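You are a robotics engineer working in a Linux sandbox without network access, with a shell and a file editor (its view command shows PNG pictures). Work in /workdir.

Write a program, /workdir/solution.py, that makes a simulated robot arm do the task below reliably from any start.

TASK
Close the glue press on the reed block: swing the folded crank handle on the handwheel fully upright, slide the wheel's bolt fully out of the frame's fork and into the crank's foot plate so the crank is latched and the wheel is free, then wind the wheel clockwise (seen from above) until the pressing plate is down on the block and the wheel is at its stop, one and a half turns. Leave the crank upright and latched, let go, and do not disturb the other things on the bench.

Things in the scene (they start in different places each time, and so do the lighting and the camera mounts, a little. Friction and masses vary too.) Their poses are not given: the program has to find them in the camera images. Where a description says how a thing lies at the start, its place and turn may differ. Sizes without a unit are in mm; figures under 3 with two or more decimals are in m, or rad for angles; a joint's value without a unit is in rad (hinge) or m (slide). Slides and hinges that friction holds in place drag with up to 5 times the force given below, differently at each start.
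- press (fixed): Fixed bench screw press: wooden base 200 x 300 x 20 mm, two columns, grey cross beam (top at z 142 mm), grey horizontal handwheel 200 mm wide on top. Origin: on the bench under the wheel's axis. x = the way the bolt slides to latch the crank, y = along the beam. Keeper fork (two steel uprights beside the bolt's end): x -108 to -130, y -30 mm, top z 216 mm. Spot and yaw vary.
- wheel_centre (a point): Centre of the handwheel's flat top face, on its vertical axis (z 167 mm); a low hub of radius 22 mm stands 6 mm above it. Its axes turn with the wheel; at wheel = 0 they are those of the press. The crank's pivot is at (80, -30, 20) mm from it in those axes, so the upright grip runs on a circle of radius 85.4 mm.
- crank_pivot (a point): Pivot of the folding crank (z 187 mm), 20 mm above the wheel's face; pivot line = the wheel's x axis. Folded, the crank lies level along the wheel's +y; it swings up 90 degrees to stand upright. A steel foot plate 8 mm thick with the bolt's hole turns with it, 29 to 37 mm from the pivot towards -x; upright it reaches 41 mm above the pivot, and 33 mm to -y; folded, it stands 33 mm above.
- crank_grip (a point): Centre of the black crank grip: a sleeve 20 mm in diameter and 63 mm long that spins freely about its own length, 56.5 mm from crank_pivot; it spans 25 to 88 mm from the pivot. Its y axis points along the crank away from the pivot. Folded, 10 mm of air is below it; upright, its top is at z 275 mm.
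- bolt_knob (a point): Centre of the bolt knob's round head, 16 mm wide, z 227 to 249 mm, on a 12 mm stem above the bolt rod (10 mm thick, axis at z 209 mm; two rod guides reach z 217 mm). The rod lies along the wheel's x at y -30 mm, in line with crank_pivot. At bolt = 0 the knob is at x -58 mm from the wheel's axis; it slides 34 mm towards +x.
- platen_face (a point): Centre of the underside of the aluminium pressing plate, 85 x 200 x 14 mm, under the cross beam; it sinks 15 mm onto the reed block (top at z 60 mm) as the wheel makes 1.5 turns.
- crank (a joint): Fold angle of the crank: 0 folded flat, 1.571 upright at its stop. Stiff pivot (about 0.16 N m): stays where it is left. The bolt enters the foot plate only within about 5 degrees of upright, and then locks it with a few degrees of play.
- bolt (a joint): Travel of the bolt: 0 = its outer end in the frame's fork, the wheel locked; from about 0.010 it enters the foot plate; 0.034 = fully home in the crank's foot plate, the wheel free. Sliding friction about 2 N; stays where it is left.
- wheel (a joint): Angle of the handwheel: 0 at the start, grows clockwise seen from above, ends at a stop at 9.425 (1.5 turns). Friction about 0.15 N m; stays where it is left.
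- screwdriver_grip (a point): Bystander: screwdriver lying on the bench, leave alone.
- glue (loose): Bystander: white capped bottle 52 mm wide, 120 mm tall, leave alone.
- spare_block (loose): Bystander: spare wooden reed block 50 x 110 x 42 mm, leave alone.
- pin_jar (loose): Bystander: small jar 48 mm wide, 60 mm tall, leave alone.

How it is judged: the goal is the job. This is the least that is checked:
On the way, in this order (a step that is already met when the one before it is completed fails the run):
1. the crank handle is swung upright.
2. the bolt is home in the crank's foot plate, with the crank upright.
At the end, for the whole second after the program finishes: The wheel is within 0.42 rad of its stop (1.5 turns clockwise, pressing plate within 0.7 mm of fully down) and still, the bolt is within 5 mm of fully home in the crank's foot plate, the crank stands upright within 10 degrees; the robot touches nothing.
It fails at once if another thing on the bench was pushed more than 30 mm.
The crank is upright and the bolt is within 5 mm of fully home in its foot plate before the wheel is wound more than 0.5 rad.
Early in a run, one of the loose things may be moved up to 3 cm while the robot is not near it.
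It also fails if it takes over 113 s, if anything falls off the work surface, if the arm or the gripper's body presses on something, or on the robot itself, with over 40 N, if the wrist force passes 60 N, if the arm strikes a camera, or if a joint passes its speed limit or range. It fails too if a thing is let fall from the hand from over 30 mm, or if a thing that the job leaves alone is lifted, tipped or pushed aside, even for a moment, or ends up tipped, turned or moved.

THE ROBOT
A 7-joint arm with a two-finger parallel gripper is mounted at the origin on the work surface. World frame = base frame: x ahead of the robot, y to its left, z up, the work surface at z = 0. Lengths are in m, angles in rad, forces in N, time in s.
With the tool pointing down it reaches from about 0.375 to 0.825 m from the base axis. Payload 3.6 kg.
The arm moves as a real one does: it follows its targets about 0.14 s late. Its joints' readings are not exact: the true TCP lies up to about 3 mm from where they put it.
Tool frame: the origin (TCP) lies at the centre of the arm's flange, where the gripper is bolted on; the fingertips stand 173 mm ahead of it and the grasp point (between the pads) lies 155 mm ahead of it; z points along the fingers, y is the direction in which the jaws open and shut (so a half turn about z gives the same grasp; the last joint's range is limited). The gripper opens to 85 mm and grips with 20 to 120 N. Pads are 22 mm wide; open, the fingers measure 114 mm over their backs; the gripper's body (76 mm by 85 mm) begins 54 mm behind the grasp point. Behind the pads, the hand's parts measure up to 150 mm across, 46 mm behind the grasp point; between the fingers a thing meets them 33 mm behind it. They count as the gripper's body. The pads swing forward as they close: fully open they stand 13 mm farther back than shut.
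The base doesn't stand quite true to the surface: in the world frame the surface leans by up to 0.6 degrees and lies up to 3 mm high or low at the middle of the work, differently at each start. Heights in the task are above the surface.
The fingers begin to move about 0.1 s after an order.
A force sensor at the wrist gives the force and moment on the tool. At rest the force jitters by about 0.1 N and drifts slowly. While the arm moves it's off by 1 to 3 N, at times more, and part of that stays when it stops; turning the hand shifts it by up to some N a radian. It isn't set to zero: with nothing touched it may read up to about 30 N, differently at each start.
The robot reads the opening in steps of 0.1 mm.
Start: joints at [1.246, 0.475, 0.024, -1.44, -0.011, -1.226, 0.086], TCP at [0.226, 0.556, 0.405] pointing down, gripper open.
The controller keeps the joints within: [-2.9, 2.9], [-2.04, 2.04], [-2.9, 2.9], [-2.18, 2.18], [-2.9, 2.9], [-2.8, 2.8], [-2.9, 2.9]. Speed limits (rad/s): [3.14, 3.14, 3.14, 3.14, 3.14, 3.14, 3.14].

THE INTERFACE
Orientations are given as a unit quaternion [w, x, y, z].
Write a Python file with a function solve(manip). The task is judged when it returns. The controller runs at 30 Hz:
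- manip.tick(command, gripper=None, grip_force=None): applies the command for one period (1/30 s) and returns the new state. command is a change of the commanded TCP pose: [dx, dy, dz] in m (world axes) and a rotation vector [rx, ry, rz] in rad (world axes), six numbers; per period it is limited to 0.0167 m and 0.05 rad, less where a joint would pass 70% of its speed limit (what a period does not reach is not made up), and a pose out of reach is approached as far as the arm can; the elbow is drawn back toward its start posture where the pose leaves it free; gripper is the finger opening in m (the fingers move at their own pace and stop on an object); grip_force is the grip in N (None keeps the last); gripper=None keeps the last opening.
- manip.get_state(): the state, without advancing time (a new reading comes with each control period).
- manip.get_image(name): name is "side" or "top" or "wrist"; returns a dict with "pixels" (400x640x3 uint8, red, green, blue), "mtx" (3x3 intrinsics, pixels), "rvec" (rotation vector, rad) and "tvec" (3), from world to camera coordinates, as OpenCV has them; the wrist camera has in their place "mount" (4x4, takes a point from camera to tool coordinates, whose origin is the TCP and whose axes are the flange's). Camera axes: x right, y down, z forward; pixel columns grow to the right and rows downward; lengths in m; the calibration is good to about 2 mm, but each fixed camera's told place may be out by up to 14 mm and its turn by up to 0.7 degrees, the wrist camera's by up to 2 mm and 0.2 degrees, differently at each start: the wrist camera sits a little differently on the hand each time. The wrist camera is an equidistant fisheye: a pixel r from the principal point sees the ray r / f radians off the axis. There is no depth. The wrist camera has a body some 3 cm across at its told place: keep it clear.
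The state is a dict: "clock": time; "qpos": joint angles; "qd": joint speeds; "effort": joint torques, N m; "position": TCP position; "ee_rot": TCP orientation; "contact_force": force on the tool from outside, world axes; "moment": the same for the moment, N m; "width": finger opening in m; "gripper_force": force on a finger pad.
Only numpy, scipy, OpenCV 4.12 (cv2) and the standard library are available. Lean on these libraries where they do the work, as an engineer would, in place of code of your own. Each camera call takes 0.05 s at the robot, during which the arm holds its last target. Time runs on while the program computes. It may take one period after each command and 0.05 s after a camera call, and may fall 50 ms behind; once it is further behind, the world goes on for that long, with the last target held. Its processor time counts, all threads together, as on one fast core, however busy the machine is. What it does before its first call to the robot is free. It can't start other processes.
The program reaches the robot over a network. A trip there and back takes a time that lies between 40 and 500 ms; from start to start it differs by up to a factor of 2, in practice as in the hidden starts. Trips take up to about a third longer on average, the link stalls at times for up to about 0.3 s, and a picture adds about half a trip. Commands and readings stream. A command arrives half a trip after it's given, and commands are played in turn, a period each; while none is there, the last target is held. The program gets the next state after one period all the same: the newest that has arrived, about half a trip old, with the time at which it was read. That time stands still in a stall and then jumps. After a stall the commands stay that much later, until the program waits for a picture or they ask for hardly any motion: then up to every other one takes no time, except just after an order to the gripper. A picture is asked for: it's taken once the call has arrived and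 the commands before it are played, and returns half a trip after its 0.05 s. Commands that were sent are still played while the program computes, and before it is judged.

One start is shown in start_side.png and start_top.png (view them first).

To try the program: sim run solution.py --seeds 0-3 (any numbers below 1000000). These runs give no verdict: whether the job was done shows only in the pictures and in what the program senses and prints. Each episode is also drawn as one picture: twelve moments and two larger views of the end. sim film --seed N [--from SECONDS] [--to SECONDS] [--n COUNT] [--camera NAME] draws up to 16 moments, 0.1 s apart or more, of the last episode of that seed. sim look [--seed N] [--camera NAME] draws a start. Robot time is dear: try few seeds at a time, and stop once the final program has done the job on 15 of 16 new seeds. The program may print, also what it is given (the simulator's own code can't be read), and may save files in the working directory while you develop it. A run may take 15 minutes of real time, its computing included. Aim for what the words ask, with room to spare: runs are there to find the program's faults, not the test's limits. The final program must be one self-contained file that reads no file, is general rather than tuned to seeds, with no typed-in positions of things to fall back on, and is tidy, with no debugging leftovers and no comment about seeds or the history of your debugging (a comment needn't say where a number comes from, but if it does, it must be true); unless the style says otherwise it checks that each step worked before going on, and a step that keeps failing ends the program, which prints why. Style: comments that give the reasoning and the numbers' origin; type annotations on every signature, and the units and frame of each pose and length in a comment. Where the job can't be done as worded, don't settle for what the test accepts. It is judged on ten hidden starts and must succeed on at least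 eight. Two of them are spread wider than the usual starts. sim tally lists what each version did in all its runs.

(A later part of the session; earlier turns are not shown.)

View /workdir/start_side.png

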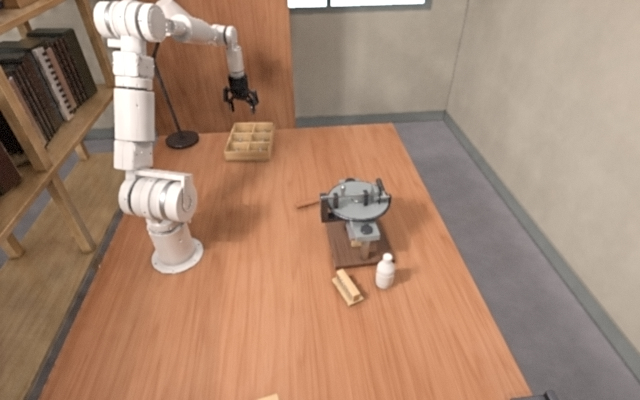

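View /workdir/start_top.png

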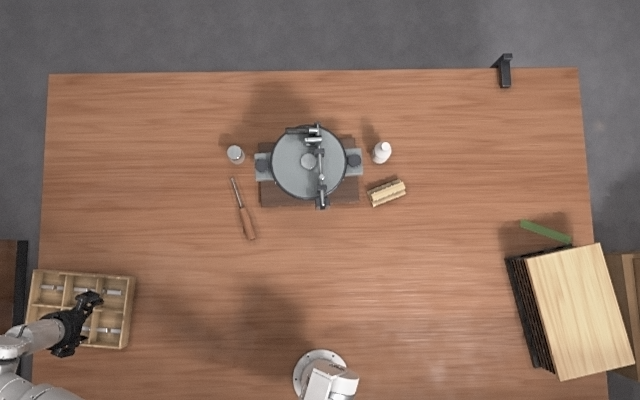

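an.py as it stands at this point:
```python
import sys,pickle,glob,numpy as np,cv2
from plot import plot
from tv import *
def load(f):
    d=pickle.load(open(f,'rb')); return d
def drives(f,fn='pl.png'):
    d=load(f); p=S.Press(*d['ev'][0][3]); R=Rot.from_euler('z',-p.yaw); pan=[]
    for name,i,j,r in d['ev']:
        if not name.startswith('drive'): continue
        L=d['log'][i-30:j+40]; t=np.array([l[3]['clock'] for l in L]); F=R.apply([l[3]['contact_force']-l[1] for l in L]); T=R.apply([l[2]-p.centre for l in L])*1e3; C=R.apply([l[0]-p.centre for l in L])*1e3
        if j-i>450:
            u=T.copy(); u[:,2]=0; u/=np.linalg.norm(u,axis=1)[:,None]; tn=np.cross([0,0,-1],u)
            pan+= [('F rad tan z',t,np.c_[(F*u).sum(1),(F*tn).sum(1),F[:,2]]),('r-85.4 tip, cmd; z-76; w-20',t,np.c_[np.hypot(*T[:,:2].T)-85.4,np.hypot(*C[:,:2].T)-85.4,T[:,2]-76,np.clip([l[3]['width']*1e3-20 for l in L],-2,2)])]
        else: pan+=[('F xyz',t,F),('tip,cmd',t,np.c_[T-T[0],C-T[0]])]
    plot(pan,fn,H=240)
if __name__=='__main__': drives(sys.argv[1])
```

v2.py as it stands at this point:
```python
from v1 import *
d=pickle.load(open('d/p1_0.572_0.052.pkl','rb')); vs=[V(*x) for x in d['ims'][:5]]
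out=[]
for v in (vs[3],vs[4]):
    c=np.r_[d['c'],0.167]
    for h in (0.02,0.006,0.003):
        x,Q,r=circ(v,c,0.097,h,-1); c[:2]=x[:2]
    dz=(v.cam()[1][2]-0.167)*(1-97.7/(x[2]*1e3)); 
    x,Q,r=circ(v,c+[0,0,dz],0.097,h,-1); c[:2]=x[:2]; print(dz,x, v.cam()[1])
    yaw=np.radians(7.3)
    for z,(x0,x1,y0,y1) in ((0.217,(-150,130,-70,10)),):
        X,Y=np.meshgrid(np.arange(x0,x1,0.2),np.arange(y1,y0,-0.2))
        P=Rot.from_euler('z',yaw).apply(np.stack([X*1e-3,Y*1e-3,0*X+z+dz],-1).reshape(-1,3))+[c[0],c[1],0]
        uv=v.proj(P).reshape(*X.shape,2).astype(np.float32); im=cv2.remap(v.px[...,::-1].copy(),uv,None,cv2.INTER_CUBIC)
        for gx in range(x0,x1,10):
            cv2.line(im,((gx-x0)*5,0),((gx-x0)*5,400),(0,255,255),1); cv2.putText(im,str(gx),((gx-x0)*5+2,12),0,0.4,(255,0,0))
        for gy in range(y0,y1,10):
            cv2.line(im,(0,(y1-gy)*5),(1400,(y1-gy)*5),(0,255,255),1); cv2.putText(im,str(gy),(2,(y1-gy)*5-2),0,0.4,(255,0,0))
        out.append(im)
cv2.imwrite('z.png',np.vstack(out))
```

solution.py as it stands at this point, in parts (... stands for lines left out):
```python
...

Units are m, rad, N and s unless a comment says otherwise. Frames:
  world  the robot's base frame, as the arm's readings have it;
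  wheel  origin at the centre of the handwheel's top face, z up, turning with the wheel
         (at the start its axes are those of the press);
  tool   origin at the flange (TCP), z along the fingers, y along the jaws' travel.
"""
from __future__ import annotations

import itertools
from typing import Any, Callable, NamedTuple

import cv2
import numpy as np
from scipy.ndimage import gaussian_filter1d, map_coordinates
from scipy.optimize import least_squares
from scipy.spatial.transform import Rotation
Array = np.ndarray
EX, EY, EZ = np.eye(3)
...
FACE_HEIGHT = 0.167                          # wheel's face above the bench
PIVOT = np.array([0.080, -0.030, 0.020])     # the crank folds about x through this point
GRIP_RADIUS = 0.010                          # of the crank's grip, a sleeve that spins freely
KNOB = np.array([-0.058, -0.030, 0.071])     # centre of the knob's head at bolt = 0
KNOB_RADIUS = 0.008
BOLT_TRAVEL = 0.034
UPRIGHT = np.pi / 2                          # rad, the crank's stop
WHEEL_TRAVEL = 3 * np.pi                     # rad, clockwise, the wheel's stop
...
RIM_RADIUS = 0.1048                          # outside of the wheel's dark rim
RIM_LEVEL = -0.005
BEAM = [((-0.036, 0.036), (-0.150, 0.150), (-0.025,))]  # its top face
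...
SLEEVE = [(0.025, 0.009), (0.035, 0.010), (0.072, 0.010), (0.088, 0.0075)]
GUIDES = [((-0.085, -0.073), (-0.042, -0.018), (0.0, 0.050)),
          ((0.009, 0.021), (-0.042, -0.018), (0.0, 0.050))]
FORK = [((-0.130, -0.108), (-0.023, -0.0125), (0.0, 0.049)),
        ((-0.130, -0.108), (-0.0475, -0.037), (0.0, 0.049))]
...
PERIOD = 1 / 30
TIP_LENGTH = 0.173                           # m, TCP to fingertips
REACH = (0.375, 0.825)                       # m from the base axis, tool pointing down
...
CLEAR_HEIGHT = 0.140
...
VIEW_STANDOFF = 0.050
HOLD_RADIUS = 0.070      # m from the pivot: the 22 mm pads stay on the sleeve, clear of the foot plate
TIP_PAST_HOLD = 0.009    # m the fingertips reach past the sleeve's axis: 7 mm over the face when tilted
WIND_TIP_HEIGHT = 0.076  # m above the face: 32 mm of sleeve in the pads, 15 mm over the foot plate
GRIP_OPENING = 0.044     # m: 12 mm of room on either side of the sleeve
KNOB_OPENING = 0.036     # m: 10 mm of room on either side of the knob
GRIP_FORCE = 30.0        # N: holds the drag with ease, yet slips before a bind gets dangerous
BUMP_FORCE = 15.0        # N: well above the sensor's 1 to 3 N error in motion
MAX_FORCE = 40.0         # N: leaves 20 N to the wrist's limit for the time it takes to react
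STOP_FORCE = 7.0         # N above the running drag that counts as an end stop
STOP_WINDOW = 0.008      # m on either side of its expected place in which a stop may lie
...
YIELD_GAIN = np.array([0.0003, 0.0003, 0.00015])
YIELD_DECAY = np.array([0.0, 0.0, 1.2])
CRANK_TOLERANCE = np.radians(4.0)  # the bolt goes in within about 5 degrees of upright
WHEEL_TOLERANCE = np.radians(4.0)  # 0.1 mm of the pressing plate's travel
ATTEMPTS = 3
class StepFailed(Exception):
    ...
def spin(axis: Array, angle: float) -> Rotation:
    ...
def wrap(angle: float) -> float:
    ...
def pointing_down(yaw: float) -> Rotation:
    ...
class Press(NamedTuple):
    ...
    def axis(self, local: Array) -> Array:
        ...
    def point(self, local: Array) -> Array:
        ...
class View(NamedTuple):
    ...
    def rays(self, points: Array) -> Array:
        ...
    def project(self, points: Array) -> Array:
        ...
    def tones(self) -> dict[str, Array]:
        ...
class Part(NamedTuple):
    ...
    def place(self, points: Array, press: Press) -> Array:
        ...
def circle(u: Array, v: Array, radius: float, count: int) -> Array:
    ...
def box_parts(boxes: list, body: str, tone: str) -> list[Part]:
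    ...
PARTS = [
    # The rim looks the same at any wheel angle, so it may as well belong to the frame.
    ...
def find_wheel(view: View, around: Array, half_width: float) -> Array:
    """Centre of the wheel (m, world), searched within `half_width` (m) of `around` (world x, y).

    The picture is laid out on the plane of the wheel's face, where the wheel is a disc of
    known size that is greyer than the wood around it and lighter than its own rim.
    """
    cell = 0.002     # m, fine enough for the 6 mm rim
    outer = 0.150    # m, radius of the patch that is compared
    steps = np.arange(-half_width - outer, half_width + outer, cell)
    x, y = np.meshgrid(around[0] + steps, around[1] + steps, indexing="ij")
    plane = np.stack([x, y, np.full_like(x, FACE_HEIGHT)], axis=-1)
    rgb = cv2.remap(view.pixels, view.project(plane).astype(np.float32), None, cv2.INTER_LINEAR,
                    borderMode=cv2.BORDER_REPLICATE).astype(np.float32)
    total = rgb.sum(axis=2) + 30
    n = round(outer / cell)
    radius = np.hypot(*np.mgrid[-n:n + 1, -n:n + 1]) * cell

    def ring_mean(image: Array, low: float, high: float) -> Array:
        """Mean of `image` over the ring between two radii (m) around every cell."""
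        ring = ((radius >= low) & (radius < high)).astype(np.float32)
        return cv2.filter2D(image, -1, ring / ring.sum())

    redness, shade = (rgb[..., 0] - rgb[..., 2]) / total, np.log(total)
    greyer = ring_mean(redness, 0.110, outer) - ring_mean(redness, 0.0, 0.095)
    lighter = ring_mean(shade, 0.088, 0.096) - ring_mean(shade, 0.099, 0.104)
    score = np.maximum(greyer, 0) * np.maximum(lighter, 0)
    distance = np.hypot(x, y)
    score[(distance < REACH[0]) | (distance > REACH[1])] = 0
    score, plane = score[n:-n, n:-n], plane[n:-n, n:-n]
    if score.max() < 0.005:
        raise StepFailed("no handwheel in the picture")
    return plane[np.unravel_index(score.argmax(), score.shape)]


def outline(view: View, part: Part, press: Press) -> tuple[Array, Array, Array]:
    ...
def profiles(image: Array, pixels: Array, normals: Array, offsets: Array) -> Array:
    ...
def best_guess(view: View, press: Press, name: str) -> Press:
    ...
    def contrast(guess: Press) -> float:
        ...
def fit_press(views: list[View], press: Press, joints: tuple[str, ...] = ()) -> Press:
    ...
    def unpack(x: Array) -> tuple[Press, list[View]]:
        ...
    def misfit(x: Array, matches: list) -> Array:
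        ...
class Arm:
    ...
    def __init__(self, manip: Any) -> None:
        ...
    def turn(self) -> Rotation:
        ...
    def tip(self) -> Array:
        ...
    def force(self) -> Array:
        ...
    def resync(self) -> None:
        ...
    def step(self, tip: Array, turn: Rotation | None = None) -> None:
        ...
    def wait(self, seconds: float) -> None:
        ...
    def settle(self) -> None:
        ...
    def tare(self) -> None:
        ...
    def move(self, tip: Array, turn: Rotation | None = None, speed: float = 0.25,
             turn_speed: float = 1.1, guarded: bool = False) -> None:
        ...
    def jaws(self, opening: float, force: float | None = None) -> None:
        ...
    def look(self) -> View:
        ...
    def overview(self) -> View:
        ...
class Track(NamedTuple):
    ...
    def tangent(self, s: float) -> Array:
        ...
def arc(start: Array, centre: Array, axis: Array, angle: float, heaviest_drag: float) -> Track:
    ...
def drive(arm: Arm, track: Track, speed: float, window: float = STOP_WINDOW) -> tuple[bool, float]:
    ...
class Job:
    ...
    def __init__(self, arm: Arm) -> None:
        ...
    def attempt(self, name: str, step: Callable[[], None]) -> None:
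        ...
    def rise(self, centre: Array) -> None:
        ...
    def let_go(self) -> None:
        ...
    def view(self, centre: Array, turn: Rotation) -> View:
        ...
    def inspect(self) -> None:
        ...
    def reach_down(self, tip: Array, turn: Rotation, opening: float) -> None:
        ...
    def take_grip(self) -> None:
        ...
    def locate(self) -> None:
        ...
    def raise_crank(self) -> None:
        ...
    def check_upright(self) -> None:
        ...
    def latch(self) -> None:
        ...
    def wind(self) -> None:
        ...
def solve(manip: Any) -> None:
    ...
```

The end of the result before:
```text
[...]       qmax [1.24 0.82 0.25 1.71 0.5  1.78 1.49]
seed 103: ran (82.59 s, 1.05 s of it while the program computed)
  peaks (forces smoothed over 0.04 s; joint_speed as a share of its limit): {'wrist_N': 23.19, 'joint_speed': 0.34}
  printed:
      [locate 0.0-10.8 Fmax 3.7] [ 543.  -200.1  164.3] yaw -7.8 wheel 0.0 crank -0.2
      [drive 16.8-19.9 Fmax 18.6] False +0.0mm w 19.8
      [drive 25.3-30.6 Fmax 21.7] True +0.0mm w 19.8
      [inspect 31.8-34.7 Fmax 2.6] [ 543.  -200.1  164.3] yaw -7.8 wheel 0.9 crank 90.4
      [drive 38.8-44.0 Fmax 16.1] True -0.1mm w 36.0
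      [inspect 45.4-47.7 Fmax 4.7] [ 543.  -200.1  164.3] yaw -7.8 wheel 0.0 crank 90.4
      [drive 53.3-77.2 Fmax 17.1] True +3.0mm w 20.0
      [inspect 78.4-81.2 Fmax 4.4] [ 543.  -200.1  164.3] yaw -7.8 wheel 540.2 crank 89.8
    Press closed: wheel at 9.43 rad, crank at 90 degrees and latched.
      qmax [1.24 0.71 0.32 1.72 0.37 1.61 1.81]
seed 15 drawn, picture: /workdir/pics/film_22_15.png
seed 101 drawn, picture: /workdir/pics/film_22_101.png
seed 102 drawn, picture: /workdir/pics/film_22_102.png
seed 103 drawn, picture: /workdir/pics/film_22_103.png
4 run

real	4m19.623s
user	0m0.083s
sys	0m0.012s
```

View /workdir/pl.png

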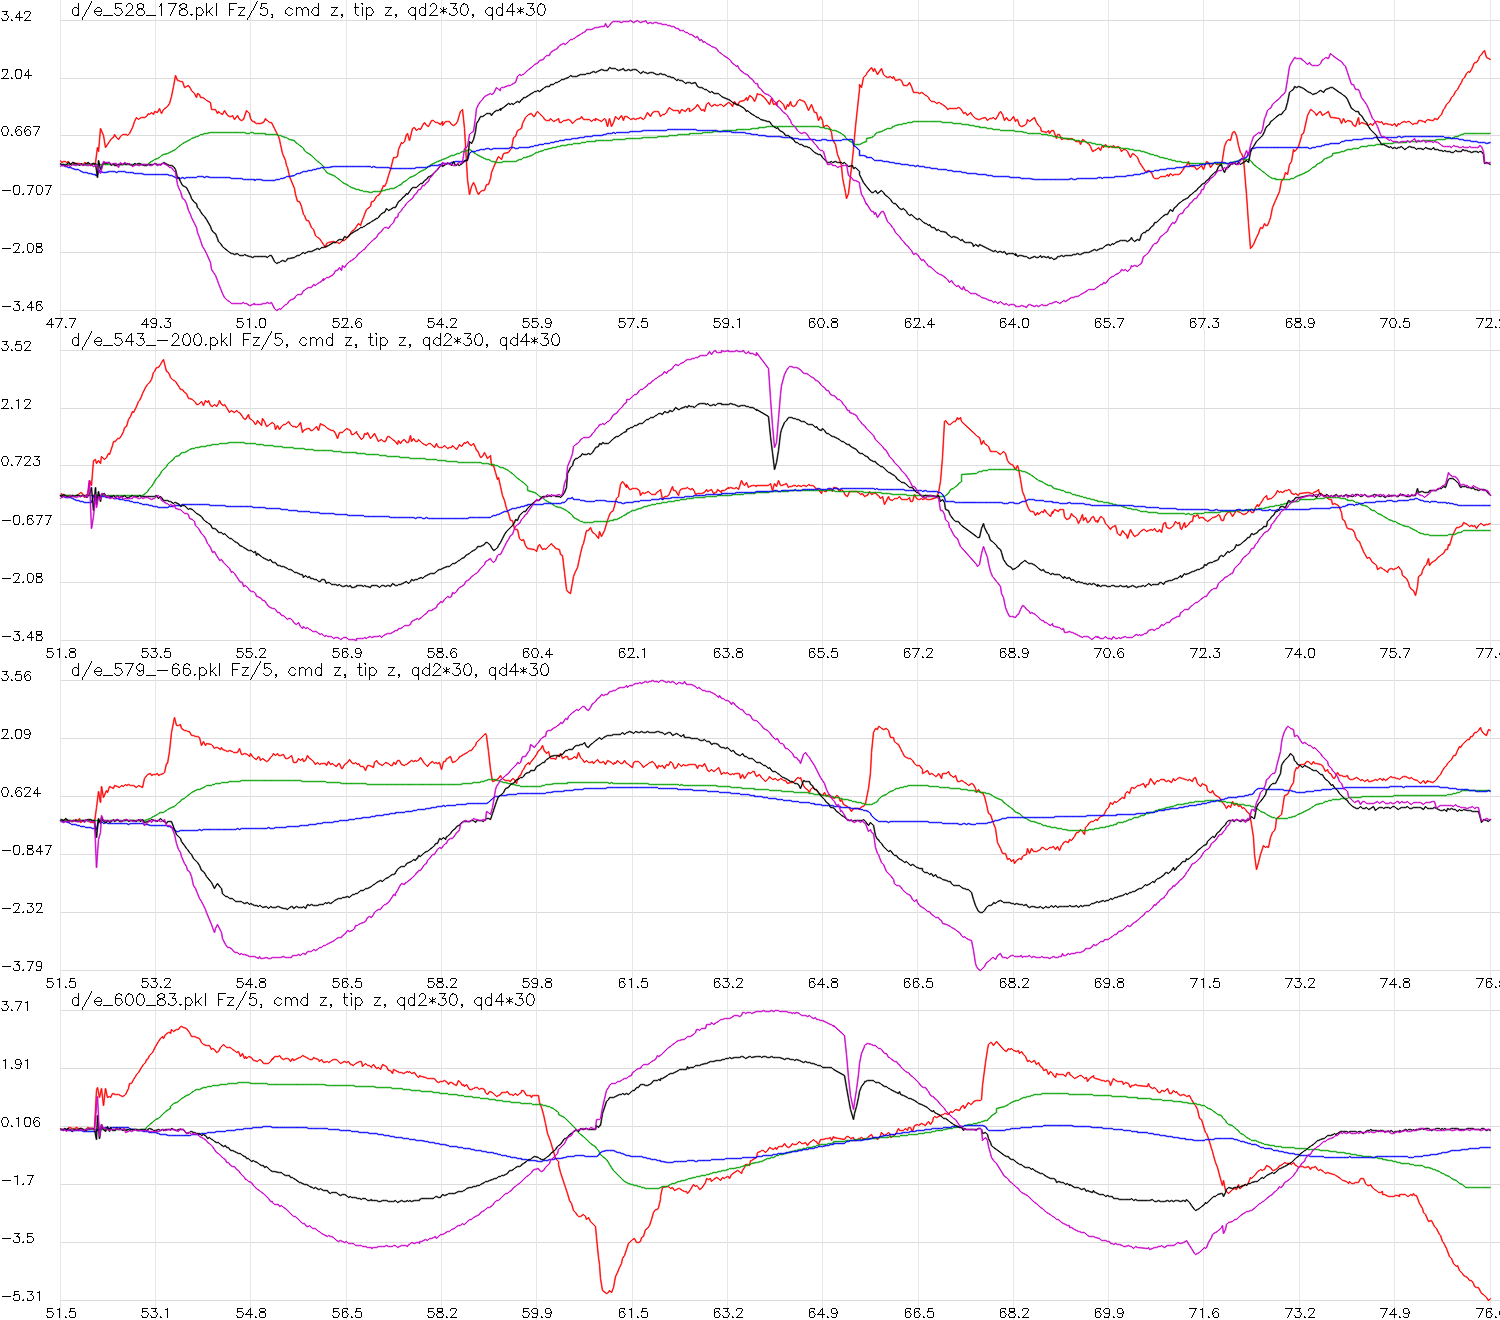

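```bash
cd /workdir; for s in $(seq 300 323); do sim look --seed $s --camera top; done | awk '{print $2}' >> l.txt; cat > t4.py <<'E'
from an import *
import inspect
src=inspect.getsource(S.find_wheel).replace("    if score.max()","    SC.append((score,plane))\n    if score.max()"); S.SC=[]; exec("from __future__ import annotations\n"+src,S.__dict__)
def rep():
    sc,pl=S.SC[-1]; c=pl[np.unravel_index(sc.argmax(),sc.shape)]; far=np.linalg.norm(pl-c,axis=-1)>.02
    return f'{sc.max():.3f}/{sc[far].max():.3f}'
v0=tv(load('d/p1_0.572_0.052.pkl')['top']); ims=[]
for l in open('l.txt'):
    v=v0._replace(pixels=cv2.imread(l.strip())[...,::-1].copy()); c=S.find_wheel(v,np.array([.6,0]),.6); print(np.round(c[:2],2),round(np.hypot(*c[:2]),2),rep())
    u=v.project(c).astype(int); im=v.pixels[u[1]-80:u[1]+80,u[0]-80:u[0]+80,::-1].copy(); cv2.circle(im,(80,80),2,(0,255,0),-1); ims.append(im)
cv2.imwrite('z.png',np.vstack([np.hstack(ims[i:i+9]) for i in range(0,36,9)]))
for f in glob.glob('d/[de]_*'):
    d=load(f); c=S.find_wheel(tv(d['ims'][0][1]),np.array([.6,0]),.6); a=rep(); S.find_wheel(wv(*d['ims'][1][1:]),c[:2],.05); print(f,np.round((c-d['ev'][0][3][0])*1e3),a,rep())
E
python3 t4.py; cat solution.py; awk 'length>100' solution.py
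```

View /workdir/z.png

```text
[ 0.58 -0.15] 0.6 0.056/0.009
[ 0.58 -0.08] 0.59 0.071/0.014
[0.55 0.08] 0.56 0.069/0.016
[0.62 0.  ] 0.62 0.053/0.010
[ 0.53 -0.15] 0.55 0.051/0.008
[0.55 0.15] 0.57 0.055/0.010
[0.55 0.02] 0.55 0.087/0.013
[ 0.57 -0.06] 0.58 0.053/0.010
[0.62 0.06] 0.63 0.067/0.011
[0.59 0.14] 0.6 0.053/0.010
[ 0.61 -0.03] 0.61 0.062/0.012
[0.59 0.11] 0.6 0.035/0.006
[ 0.56 -0.04] 0.56 0.038/0.006
[ 0.5  -0.23] 0.55 0.059/0.014
[0.57 0.18] 0.6 0.066/0.017
[ 0.59 -0.11] 0.6 0.063/0.011
[0.61 0.02] 0.61 0.042/0.008
[0.57 0.16] 0.59 0.063/0.012
[ 0.57 -0.11] 0.58 0.044/0.006
[0.54 0.15] 0.56 0.048/0.012
[0.59 0.04] 0.59 0.050/0.014
[ 0.61 -0.1 ] 0.62 0.061/0.011
[0.51 0.14] 0.53 0.064/0.015
[ 0.47 -0.09] 0.47 0.045/0.009
[ 0.62 -0.13] 0.64 0.072/0.015
[0.58 0.09] 0.59 0.066/0.010
[0.52 0.08] 0.52 0.051/0.012
[0.49 0.16] 0.52 0.052/0.010
[ 0.6  -0.02] 0.6 0.065/0.010
[ 0.62 -0.11] 0.63 0.050/0.010
[0.55 0.06] 0.56 0.042/0.010
[0.51 0.11] 0.53 0.067/0.010
[0.48 0.06] 0.49 0.068/0.009
[0.52 0.12] 0.53 0.060/0.014
[ 0.64 -0.04] 0.64 0.043/0.008
[ 0.66 -0.04] 0.66 0.052/0.017
d/d_600_83.pkl [-2. -1.  1.] 0.075/0.015 0.087/0.016
d/e_579_-66.pkl [11. 12.  4.] 0.052/0.017 0.094/0.015
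d/d_570_-57.pkl [ -6. -17.   1.] 0.045/0.008 0.057/0.009
d/e_600_83.pkl [-2. -1.  1.] 0.075/0.015 0.087/0.016
d/e_528_178.pkl [-2.  8.  1.] 0.047/0.010 0.070/0.009
d/d_528_178.pkl [-2.  8.  1.] 0.047/0.010 0.070/0.009
d/e_543_-200.pkl [-1. 26.  3.] 0.064/0.011 0.051/0.009
d/d_512_-156.pkl [-4. 14. -1.] 0.046/0.008 0.055/0.010
"""Close the glue press: raise the crank, latch it with the bolt, wind the wheel to its stop.

The top camera finds the handwheel roughly; the wrist camera then fixes its pose by matching
the outlines of a few known parts, and later checks the crank's and the wheel's angles. All three
moves are made from above with the jaws along the press's x axis, and each is driven until the
wrist feels its end stop.

Units are m, rad, N and s unless a comment says otherwise. Frames:
  world  the robot's base frame, as the arm's readings have it;
  wheel  origin at the centre of the handwheel's top face, z up, turning with the wheel
         (at the start its axes are those of the press);
  tool   origin at the flange (TCP), z along the fingers, y along the jaws' travel.
"""
from __future__ import annotations

import itertools
from typing import Any, Callable, NamedTuple

import cv2
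import numpy as np
from scipy.ndimage import gaussian_filter1d, map_coordinates
from scipy.optimize import least_squares
from scipy.spatial.transform import Rotation

Array = np.ndarray
EX, EY, EZ = np.eye(3)

# ---- The press, from the task description (m, wheel frame, unless noted) ----
FACE_HEIGHT = 0.167                          # wheel's face above the bench
PIVOT = np.array([0.080, -0.030, 0.020])     # the crank folds about x through this point
GRIP_RADIUS = 0.010                          # of the crank's grip, a sleeve that spins freely
KNOB = np.array([-0.058, -0.030, 0.071])     # centre of the knob's head at bolt = 0
KNOB_RADIUS = 0.008
BOLT_TRAVEL = 0.034
UPRIGHT = np.pi / 2                          # rad, the crank's stop
WHEEL_TRAVEL = 3 * np.pi                     # rad, clockwise, the wheel's stop

# ---- The press, measured in wrist pictures (m, wheel frame; boxes as x, y, z ranges) ----
# The rim's and the beam's sizes set the fitted height; they were scaled to agree with a touch
# of the fingertips on the wheel's face.
RIM_RADIUS = 0.1048                          # outside of the wheel's dark rim
RIM_LEVEL = -0.005
BEAM = [((-0.036, 0.036), (-0.150, 0.150), (-0.025,))]  # its top face
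# The sleeve's rounded shape, as (distance from the pivot, radius).
SLEEVE = [(0.025, 0.009), (0.035, 0.010), (0.072, 0.010), (0.088, 0.0075)]
GUIDES = [((-0.085, -0.073), (-0.042, -0.018), (0.0, 0.050)),
          ((0.009, 0.021), (-0.042, -0.018), (0.0, 0.050))]
FORK = [((-0.130, -0.108), (-0.023, -0.0125), (0.0, 0.049)),
        ((-0.130, -0.108), (-0.0475, -0.037), (0.0, 0.049))]

# ---- The robot, from the task description ----
PERIOD = 1 / 30
TIP_LENGTH = 0.173                           # m, TCP to fingertips
REACH = (0.375, 0.825)                       # m from the base axis, tool pointing down

# ---- How the job is done ----
# Fingertips this far above the wheel's face (m) clear the upright crank (0.108) by 30 mm,
# and from there the wrist camera has the whole wheel in view.
CLEAR_HEIGHT = 0.140
# The camera sits 78 mm along tool x and leans back towards the fingers. Standing the TCP off
# by 50 mm (m) puts the wheel in the upper part of the picture, where no finger hides it.
VIEW_STANDOFF = 0.050
HOLD_RADIUS = 0.070      # m from the pivot: the 22 mm pads stay on the sleeve, clear of the foot plate
TIP_PAST_HOLD = 0.009    # m the fingertips reach past the sleeve's axis: 7 mm over the face when tilted
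WIND_TIP_HEIGHT = 0.076  # m above the face: 32 mm of sleeve in the pads, 15 mm over the foot plate
GRIP_OPENING = 0.044     # m: 12 mm of room on either side of the sleeve
KNOB_OPENING = 0.036     # m: 10 mm of room on either side of the knob
GRIP_FORCE = 30.0        # N: holds the drag with ease, yet slips before a bind gets dangerous
BUMP_FORCE = 15.0        # N: well above the sensor's 1 to 3 N error in motion
MAX_FORCE = 40.0         # N: leaves 20 N to the wrist's limit for the time it takes to react
STOP_FORCE = 7.0         # N above the running drag that counts as an end stop
STOP_WINDOW = 0.008      # m on either side of its expected place in which a stop may lie
# The hand gives way to sideways force at this rate (m/s per N; world x, y, z). The arm measures
# about 2.5 N/mm level and 9 N/mm vertically and a reaction takes about 0.6 s, so faster would
# oscillate. Vertically even this winds up against the joints' friction, so there the shift also
# decays (1/s), which makes it a spring of about 8 N/mm.
YIELD_GAIN = np.array([0.0003, 0.0003, 0.00015])
YIELD_DECAY = np.array([0.0, 0.0, 1.2])
CRANK_TOLERANCE = np.radians(4.0)  # the bolt goes in within about 5 degrees of upright
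WHEEL_TOLERANCE = np.radians(4.0)  # 0.1 mm of the pressing plate's travel
ATTEMPTS = 3


class StepFailed(Exception):
    """A step did not have its intended effect."""


def spin(axis: Array, angle: float) -> Rotation:
    """Rotation by `angle` (rad) about the unit vector `axis`."""
    return Rotation.from_rotvec(axis * angle)


def wrap(angle: float) -> float:
    """`angle` (rad) brought into [-pi, pi)."""
    return (angle + np.pi) % (2 * np.pi) - np.pi


def pointing_down(yaw: float) -> Rotation:
    """Tool orientation (world) with the fingers down and tool x at `yaw` (rad) from world x."""
    return spin(EZ, yaw) * spin(EX, np.pi)


class Press(NamedTuple):
    """The pose of the press and of its wheel and crank."""
    centre: Array       # m, world: origin of the wheel frame
    yaw: float          # rad, from world x to the press's x, counter-clockwise
    wheel: float = 0.0  # rad, clockwise from the start
    crank: float = 0.0  # rad, 0 folded

    def axis(self, local: Array) -> Array:
        """Wheel-frame directions in the world."""
        return spin(EZ, self.yaw - self.wheel).apply(local)

    def point(self, local: Array) -> Array:
        """Wheel-frame points (m) in the world."""
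        return self.centre + self.axis(local)


# =============================== Vision ===============================

class View(NamedTuple):
    """A picture and the camera that took it."""
    pixels: Array    # RGB
    mtx: Array       # intrinsics, pixels
    rotation: Array  # 3x3, camera to world
    position: Array  # m, world
    fisheye: bool

    def rays(self, points: Array) -> Array:
        """World points (m) in camera coordinates."""
        return (points - self.position) @ self.rotation

    def project(self, points: Array) -> Array:
        """Pixels (column, row) of world points (m)."""
        ray = self.rays(points)
        off_axis = np.hypot(ray[..., 0], ray[..., 1]) + 1e-12
        scale = np.arctan2(off_axis, ray[..., 2]) / off_axis if self.fisheye else 1 / ray[..., 2]
        return ray[..., :2] * scale[..., None] * np.diag(self.mtx)[:2] + self.mtx[:2, 2]

    def tones(self) -> dict[str, Array]:
        """Two grey-level pictures, in both of which a part is darker than its background.

        Grey parts against wood show best in redness, which ignores the glints on the metal;
        black parts against the grey wheel show only in brightness.
        """
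        rgb = self.pixels.astype(np.float32)
        return {"redness": rgb[..., 0] - rgb[..., 2], "brightness": rgb.mean(axis=2)}


class Part(NamedTuple):
    """A convex part of the press whose outline can be seen."""
    corners: Array  # m, wheel frame, with wheel and crank at 0
    body: str       # what it is fixed to: "frame", "wheel" or "crank"
    tone: str       # which of View.tones shows it

    def place(self, points: Array, press: Press) -> Array:
        """Points of this part (m, as `corners`) in the world."""
        if self.body == "frame":
            press = press._replace(wheel=0.0)
        if self.body == "crank":
            points = PIVOT + spin(EX, press.crank).apply(points - PIVOT)
        return press.point(points)


def circle(u: Array, v: Array, radius: float, count: int) -> Array:
    """`count` points on a circle of `radius` (m) in the plane of the unit vectors u and v."""
    angles = np.linspace(0, 2 * np.pi, count, endpoint=False)[:, None]
    return radius * (np.cos(angles) * u + np.sin(angles) * v)


def box_parts(boxes: list, body: str, tone: str) -> list[Part]:
    """Parts for boxes given as x, y, z ranges (m, wheel frame)."""
    return [Part(np.array(list(itertools.product(*box))), body, tone) for box in boxes]


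PARTS = [
    # The rim looks the same at any wheel angle, so it may as well belong to the frame.
    Part(RIM_LEVEL * EZ + circle(EX, EY, RIM_RADIUS, 90), "frame", "redness"),
    *box_parts(BEAM + FORK, "frame", "redness"),
    *box_parts(GUIDES, "wheel", "brightness"),
    # Folded, the sleeve is seen against the wheel; upright, mostly against the bench.
    *(Part(np.vstack([PIVOT + along * EY + circle(EX, EZ, radius, 24) for along, radius in SLEEVE]),
           "crank", tone) for tone in ("brightness", "redness")),
]


def find_wheel(view: View, around: Array, half_width: float) -> Array:
    """Centre of the wheel (m, world), searched within `half_width` (m) of `around` (world x, y).

    The picture is laid out on the plane of the wheel's face, where the wheel is a disc of
    known size that is greyer than the wood around it and lighter than its own rim.
    """
    cell = 0.002     # m, fine enough for the 6 mm rim
    outer = 0.150    # m, radius of the patch that is compared
    steps = np.arange(-half_width - outer, half_width + outer, cell)
    x, y = np.meshgrid(around[0] + steps, around[1] + steps, indexing="ij")
    plane = np.stack([x, y, np.full_like(x, FACE_HEIGHT)], axis=-1)
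    rgb = cv2.remap(view.pixels, view.project(plane).astype(np.float32), None, cv2.INTER_LINEAR,
                    borderMode=cv2.BORDER_REPLICATE).astype(np.float32)
    total = rgb.sum(axis=2) + 30
    n = round(outer / cell)
    radius = np.hypot(*np.mgrid[-n:n + 1, -n:n + 1]) * cell

    def ring_mean(image: Array, low: float, high: float) -> Array:
        """Mean of `image` over the ring between two radii (m) around every cell."""
        ring = ((radius >= low) & (radius < high)).astype(np.float32)
        return cv2.filter2D(image, -1, ring / ring.sum())

    redness, shade = (rgb[..., 0] - rgb[..., 2]) / total, np.log(total)
    greyer = ring_mean(redness, 0.110, outer) - ring_mean(redness, 0.0, 0.095)
    lighter = ring_mean(shade, 0.088, 0.096) - ring_mean(shade, 0.099, 0.104)
    score = np.maximum(greyer, 0) * np.maximum(lighter, 0)
    distance = np.hypot(x, y)
    score[(distance < REACH[0]) | (distance > REACH[1])] = 0
    score, plane = score[n:-n, n:-n], plane[n:-n, n:-n]
    if score.max() < 0.005:
        raise StepFailed("no handwheel in the picture")
    return plane[np.unravel_index(score.argmax(), score.shape)]


def outline(view: View, part: Part, press: Press) -> tuple[Array, Array, Array]:
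    """Samples of a part's outline: points (m, as its corners), pixels, outward normals."""
    spacing = 0.003  # m, about 3 pixels
    ray = view.rays(part.place(part.corners, press))
    hull = cv2.convexHull((ray[:, :2] / ray[:, 2:]).astype(np.float32), returnPoints=False).ravel()
    loop = part.corners[np.append(hull, hull[0])]
    run = np.append(0, np.cumsum(np.linalg.norm(np.diff(loop, axis=0), axis=1)))
    along = np.arange(spacing / 2, run[-1], spacing)
    points, ahead = (np.stack([np.interp(along + shift, run, column) for column in loop.T], axis=1)
                     for shift in (0.0, spacing / 10))
    pixels = view.project(part.place(points, press))
    tangents = view.project(part.place(ahead, press)) - pixels
    # OpenCV's hull runs counter-clockwise with y up, which puts the outside at (t_y, -t_x).
    normals = tangents[:, ::-1] * [1, -1] / (np.linalg.norm(tangents, axis=1)[:, None] + 1e-12)
    return points, pixels, normals


def profiles(image: Array, pixels: Array, normals: Array, offsets: Array) -> Array:
    """Grey levels at `offsets` (pixels) along each normal."""
    at = pixels[:, None] + normals[:, None] * offsets[:, None]
    return map_coordinates(image, [at[..., 1], at[..., 0]], order=1, mode="nearest")


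def best_guess(view: View, press: Press, name: str) -> Press:
    """`press` with its angle `name` set to the coarse value that best suits the picture."""
    # Steps are small enough to put some guess within the 3 pixels that are compared. The wheel's
    # angle is always known roughly from the hand's travel, which also tells which turn it is on.
    bodies, angles = {
        "yaw": (("frame", "wheel", "crank"), np.radians(np.arange(-180, 180, 3))),
        "wheel": (("wheel", "crank"), press.wheel + np.radians(np.arange(-30, 31, 2))),
        "crank": (("crank",), np.radians(np.arange(0, 93))),
    }[name]
    tones = view.tones()

    def contrast(guess: Press) -> float:
        """Mean step across the outlines, capped at 40 levels so that no glint can dominate."""
        sides = np.vstack([
            profiles(tones[part.tone], *outline(view, part, guess)[1:], np.array([-3.0, 3.0]))
            for part in PARTS if part.body in bodies])
        return float(np.clip(sides[:, 1] - sides[:, 0], -40, 40).mean())

    return max((press._replace(**{name: angle}) for angle in angles), key=contrast)


def fit_press(views: list[View], press: Press, joints: tuple[str, ...] = ()) -> Press:
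    """Refine the place and yaw of `press`, and its `joints`, on the edges in wrist pictures.

    The camera's sideways place on the hand (told to 2 mm) is fitted too: it shifts pictures
    taken at different hand yaws in different directions, so two of them reveal it.
    """
    tones = [view.tones() for view in views]
    angles = ("yaw", *joints)
< truncated lines 317-422 >
...       start, start_turn = self.target, self.target_turn
        sweep = wrap(np.arctan2(tip[1], tip[0]) - np.arctan2(start[1], start[0]))
        unswept = spin(EZ, -sweep).apply(tip)
        twist = np.zeros(3) if turn is None else (turn * start_turn.inv()).as_rotvec()
        # A smoothstep peaks at 1.5 times its mean rate.
        duration = 1.5 * max(np.linalg.norm(tip - start) / speed,
                             np.linalg.norm(twist) / turn_speed, 0.4)
        for t in np.linspace(0, 1, round(duration / PERIOD) + 1)[1:]:
            share = t * t * (3 - 2 * t)
            self.step(spin(EZ, share * sweep).apply(start + share * (unswept - start)),
                      spin(twist, share) * start_turn)
            if guarded and np.linalg.norm(self.force()) > BUMP_FORCE:
                self.move(start)
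                raise StepFailed("the fingers met something on their way down")

    def jaws(self, opening: float, force: float | None = None) -> None:
        """Order a finger opening (m) and grip (N) without waiting for them."""
        self.state = self.manip.tick(np.zeros(6), gripper=opening, grip_force=force)

    def look(self) -> View:
        """A wrist picture from rest; the hand must touch nothing."""
        self.settle()
        image = self.manip.get_image("wrist")
        self.state = self.manip.get_state()
        self.resync()
        mount, turn = image["mount"], self.turn().as_matrix()
        return View(image["pixels"], image["mtx"], turn @ mount[:3, :3],
                    self.state["position"] + turn @ mount[:3, 3], True)

    def overview(self) -> View:
        """A picture from the fixed top camera."""
        image = self.manip.get_image("top")
        to_world = cv2.Rodrigues(np.asarray(image["rvec"], float))[0].T
        return View(image["pixels"], image["mtx"], to_world, -to_world @ image["tvec"], False)


class Track(NamedTuple):
    """The way a part lets the fingertips go; s is the distance along it (m)."""
    point: Callable[[float], Array]  # m, world
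    length: float                    # m, to where the end stop is expected
    heaviest_drag: float             # N, the most that moving the part can take
    twist: Array = np.zeros(3)       # rad/m, world: how the hand turns as it goes

    def tangent(self, s: float) -> Array:
        """Direction of travel (world) at s."""
        ahead = self.point(s + 1e-4) - self.point(s)
        return ahead / np.linalg.norm(ahead)


def arc(start: Array, centre: Array, axis: Array, angle: float, heaviest_drag: float) -> Track:
    """Track from `start` through `angle` (rad) about `axis` through `centre` (m, world)."""
    radius = np.linalg.norm(np.cross(start - centre, axis))
    return Track(lambda s: centre + spin(axis, s / radius).apply(start - centre),
                 radius * angle, heaviest_drag)


def drive(arm: Arm, track: Track, speed: float, window: float = STOP_WINDOW) -> tuple[bool, float]:
    """Push a part along `track` at `speed` (m/s) to a stop within `window` (m) of the track's end.

    The track is known only to a few mm, so it is shifted by the sideways force. The drag differs
    at each start, so the stop is told by a rise over the drag felt just before it.
    With a window of 0 the part is simply taken to the track's end.
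    Returns whether a stop was felt near the track's end, and the distance gone (m).
    """
    creep = 0.006   # m/s: the force grows by some 9 N more in the time a reaction takes
    accel = 0.04    # m/s^2
    flex = 0.025    # m that the commands may need to lead the hand: lag, and bending under load
    sent, gone, rate, shift = 0.0, 0.0, 0.0, np.zeros(3)
    turn = arm.target_turn
    drags, rise, felt = [track.heaviest_drag], 0.0, False
    while gone < track.length + window and sent < track.length + window + flex:
        # Readings lag the commands, so the force is split where the hand was when it was read.
        gone += (arm.tip() - shift - track.point(gone)) @ track.tangent(gone)
        tangent, force = track.tangent(gone), arm.force()
        drag = -force @ tangent
        jammed = drag > track.heaviest_drag + 2 * STOP_FORCE or np.linalg.norm(force) > MAX_FORCE
        slipped_out = arm.state["width"] < GRIP_RADIUS
        if gone >= track.length - window:
            rise += 0.5 * (drag - np.median(drags[-20:]) - rise)  # smoothed against spikes
            felt = rise > STOP_FORCE or jammed
        elif gone > 0.012:  # by then the slack is taken up and the part is moving
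            drags.append(drag)
        if felt or jammed or slipped_out:
            break
        shift = shift + PERIOD * (YIELD_GAIN * (force + drag * tangent) - YIELD_DECAY * shift)
        braking = np.sqrt(creep ** 2 + 2 * accel * max(track.length - window - sent, 0.0))
        rate = min(rate + accel * PERIOD, speed, braking)
        sent += rate * PERIOD
        arm.step(track.point(sent) + shift, spin(track.twist, sent) * turn)
    # Take back the commands' lead, so that the hand does not lean on the part as it lets go.
    for s in np.linspace(sent, min(gone, sent), 10)[1:]:
        arm.step(track.point(s) + shift, spin(track.twist, s) * turn)
    return felt, gone


# =============================== The job ===============================

class Job:
    """The four steps. Each checks its own result and can be tried again from where it failed."""

    def __init__(self, arm: Arm) -> None:
        self.arm = arm
        self.press: Press | None = None
        self.down: Rotation | None = None  # tool orientation (world), jaws along the press's x
        # The bolt (m) starts between 0 and the 10 mm at which it would enter the foot plate.
        self.bolt = 0.004
        self.bolt_blocked = False

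    def attempt(self, name: str, step: Callable[[], None]) -> None:
        """Run `step` until it works, at most ATTEMPTS times, looking afresh before each repeat."""
        for repeat in range(ATTEMPTS):
            try:
                if repeat and self.press is not None:
                    self.inspect()
                step()
                return
            except StepFailed as failure:
                print(f"{name}: {failure}")
                if self.press is not None:
                    self.let_go()
        raise StepFailed(f"{name} failed {ATTEMPTS} times")

    def rise(self, centre: Array) -> None:
        """Lift the fingertips straight up, clear of a wheel at `centre` (m, world)."""
        self.arm.move(np.append(self.arm.target[:2], centre[2] + CLEAR_HEIGHT), speed=0.15)

    def let_go(self) -> None:
        """Open the jaws and lift them clear."""
        self.arm.jaws(GRIP_OPENING)
        self.arm.wait(0.5)
        self.rise(self.press.centre)

    def view(self, centre: Array, turn: Rotation) -> View:
        """Picture of the wheel at `centre` (m, world) with the tool at orientation `turn`."""
        self.arm.move(centre + CLEAR_HEIGHT * EZ - turn.apply(VIEW_STANDOFF * EX), turn)
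        return self.arm.look()

    def inspect(self) -> None:
        """Measure the wheel's and the crank's angles."""
        view = self.view(self.press.centre, self.down)
        guess = best_guess(view, best_guess(view, self.press, "wheel"), "crank")
        seen = fit_press([view], guess, ("wheel", "crank"))
        # The centre and the yaw are better known from the first two pictures.
        self.press = self.press._replace(wheel=seen.wheel, crank=seen.crank)

    def reach_down(self, tip: Array, turn: Rotation, opening: float) -> None:
        """Lower the fingertips, `opening` (m) apart, to `tip` (m, world) at orientation `turn`."""
        arm = self.arm
        arm.jaws(opening, 20.0)
        arm.move(np.append(tip[:2], self.press.centre[2] + CLEAR_HEIGHT), turn)
        arm.wait(0.4)
        arm.tare()
        # Fast until 35 mm short, which is above the part, then slowly in case of a bump.
        arm.move(tip + 0.035 * EZ, speed=0.12, guarded=True)
        arm.move(tip, speed=0.035, guarded=True)
        arm.settle()
        if np.linalg.norm(arm.force()) > BUMP_FORCE:
            raise StepFailed("the fingers came down on something")
        arm.tare()

    def take_grip(self) -> None:
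        """Close on the crank's sleeve, letting the hand centre itself on it."""
        arm, across = self.arm, self.arm.target_turn.apply(EY)
        arm.jaws(0.0, GRIP_FORCE)
        for _ in range(round(1.3 / PERIOD)):  # lag, a stall and the fingers' travel
            arm.step(arm.target + PERIOD * YIELD_GAIN * (arm.force() @ across) * across)
        if abs(arm.state["width"] - 2 * GRIP_RADIUS) > 0.004:
            raise StepFailed(f"the jaws closed to {arm.state['width'] * 1000:.0f} mm, "
                             "not on the crank's grip")

    def locate(self) -> None:
        """Find the press and leave the hand above it with the jaws along the press's x axis."""
        centre = find_wheel(self.arm.overview(), np.array([np.mean(REACH), 0.0]), 0.6)
        self.rise(centre)
        bearing = np.arctan2(centre[1], centre[0])
        first = self.view(centre, pointing_down(bearing))
        centre = find_wheel(first, centre[:2], 0.05)  # the top camera can be 30 mm out
        press = fit_press([first], best_guess(first, Press(centre, 0.0), "yaw"))
        # Of the two equal hand yaws, take the one that keeps the last joint nearer mid-range.
        yaw = min(press.yaw + np.pi / 2, press.yaw - np.pi / 2,
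                  key=lambda angle: abs(wrap(angle - bearing)))
        self.down = pointing_down(yaw)
        second = self.view(press.centre, self.down)
        # A folded crank need not lie quite flat, so its angle is measured as well.
        self.press = fit_press([first, second], best_guess(second, press, "crank"), ("crank",))

    def raise_crank(self) -> None:
        """Pinch the sleeve and carry it up to the crank's stop, the hand turning with it.

        Letting the sleeve twist in the pads about doubles the drag, but turning the hand a full
        90 degrees could take the wrist out of reach. So the crank goes up in two equal bites
        (one, if 50 degrees or less are left), the hand leaning from side to side in each.
        """
        arm, hinge, pivot = self.arm, self.press.axis(EX), self.press.point(PIVOT)
        bites = 2 if UPRIGHT - self.press.crank > np.radians(50) else 1
        goals = np.linspace(self.press.crank, UPRIGHT, bites + 1)[1:]
        for bite, goal in enumerate(goals):
            angle = max(goal - self.press.crank, 0.0)
            turn = spin(hinge, -angle / 2) * self.down
            hold = pivot + spin(hinge, self.press.crank).apply(self.press.axis(HOLD_RADIUS * EY))
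            tip = hold + turn.apply(TIP_PAST_HOLD * EZ)
            if bite == 0:
                self.reach_down(tip, turn, GRIP_OPENING)
            else:  # the open jaws can turn back about the sleeve without leaving it
                arm.jaws(GRIP_OPENING)
                arm.wait(0.3)
                arm.move(tip, turn, turn_speed=0.7)  # faster, the fingertips stray by 7 mm
                arm.settle()
                arm.tare()
            self.take_grip()
            radius = np.linalg.norm(tip - pivot)
            # Drag: 5 x 0.16 N m at the hold is 11 N, and turning the hand shifts the sensor.
            track = arc(arm.target, arm.target + pivot - tip, hinge, angle, heaviest_drag=16.0)
            _, gone = drive(arm, track._replace(twist=hinge / radius), speed=0.035,
                            window=STOP_WINDOW if bite == bites - 1 else 0.0)
            self.press = self.press._replace(crank=min(self.press.crank + gone / radius, UPRIGHT))
        self.let_go()
        self.inspect()
        self.check_upright()

    def check_upright(self) -> None:
        """Fail unless the crank was last seen upright."""
        if abs(self.press.crank - UPRIGHT) > CRANK_TOLERANCE:
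            raise StepFailed(f"the crank stands at {np.degrees(self.press.crank):.0f} degrees")

    def latch(self) -> None:
        """Push the knob home with the inside of one pad; a loose fit puts no side load on it."""
        arm = self.arm
        if self.bolt_blocked:  # most likely by the foot plate, so seat the crank again
            self.raise_crank()
        # Fingertips 9 mm below the head's centre: on the head, and 12 mm above the rod guides.
        self.reach_down(self.press.point(KNOB + self.bolt * EX - 0.009 * EZ), self.down,
                        KNOB_OPENING)
        start, direction = arm.target, self.press.axis(EX)
        slack = arm.state["width"] / 2 - KNOB_RADIUS
        # Drag: 5 x 2 N of sliding friction, and some rubbing in the foot plate's hole.
        track = Track(lambda s: start + s * direction, slack + BOLT_TRAVEL - self.bolt, 15.0)
        felt, gone = drive(arm, track, speed=0.012)
        self.bolt = float(np.clip(self.bolt + gone - slack, 0.0, BOLT_TRAVEL))
        arm.move(arm.target - slack * direction)
        self.rise(self.press.centre)
        self.bolt_blocked = gone < track.length - 0.004  # the goal allows 5 mm
        if self.bolt_blocked or not felt:
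            raise StepFailed(f"no stop felt at the bolt's home; the push ended "
                             f"{(gone - track.length) * 1000:+.0f} mm from it")
        # The push is off the wheel's axis and may have turned the freed wheel a little.
        self.inspect()

    def wind(self) -> None:
        """Wind the wheel to its stop by the sleeve, which spins so that the hand need not."""
        arm, press = self.arm, self.press
        self.reach_down(press.point(np.append(PIVOT[:2], WIND_TIP_HEIGHT)), self.down, GRIP_OPENING)
        self.take_grip()
        # Drag: 5 x 0.15 N m at the sleeve is 9 N, and the force sensor may add 3 N.
        track = arc(arm.target, press.centre, -EZ, WHEEL_TRAVEL - press.wheel, heaviest_drag=12.0)
        _, gone = drive(arm, track, speed=0.040)
        self.press = press._replace(wheel=press.wheel + gone / np.linalg.norm(PIVOT[:2]))
        self.let_go()
        self.inspect()
        if self.press.wheel < WHEEL_TRAVEL - WHEEL_TOLERANCE:
            raise StepFailed(f"the wheel is {WHEEL_TRAVEL - self.press.wheel:.2f} rad short")


def solve(manip: Any) -> None:
    """Do the job, or print why it could not be done."""
    job = Job(Arm(manip))
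    try:
        job.attempt("finding the press", job.locate)
        job.attempt("raising the crank", job.raise_crank)
        job.attempt("latching the crank", job.latch)
        job.attempt("winding the wheel", job.wind)
        job.check_upright()
    except StepFailed as failure:
        print(f"Stopped: {failure}")
        return
    print(f"Press closed: wheel at {job.press.wheel:.2f} rad, "
          f"crank at {np.degrees(job.press.crank):.0f} degrees and latched.")
HOLD_RADIUS = 0.070      # m from the pivot: the 22 mm pads stay on the sleeve, clear of the foot plate
TIP_PAST_HOLD = 0.009    # m the fingertips reach past the sleeve's axis: 7 mm over the face when tilted
```

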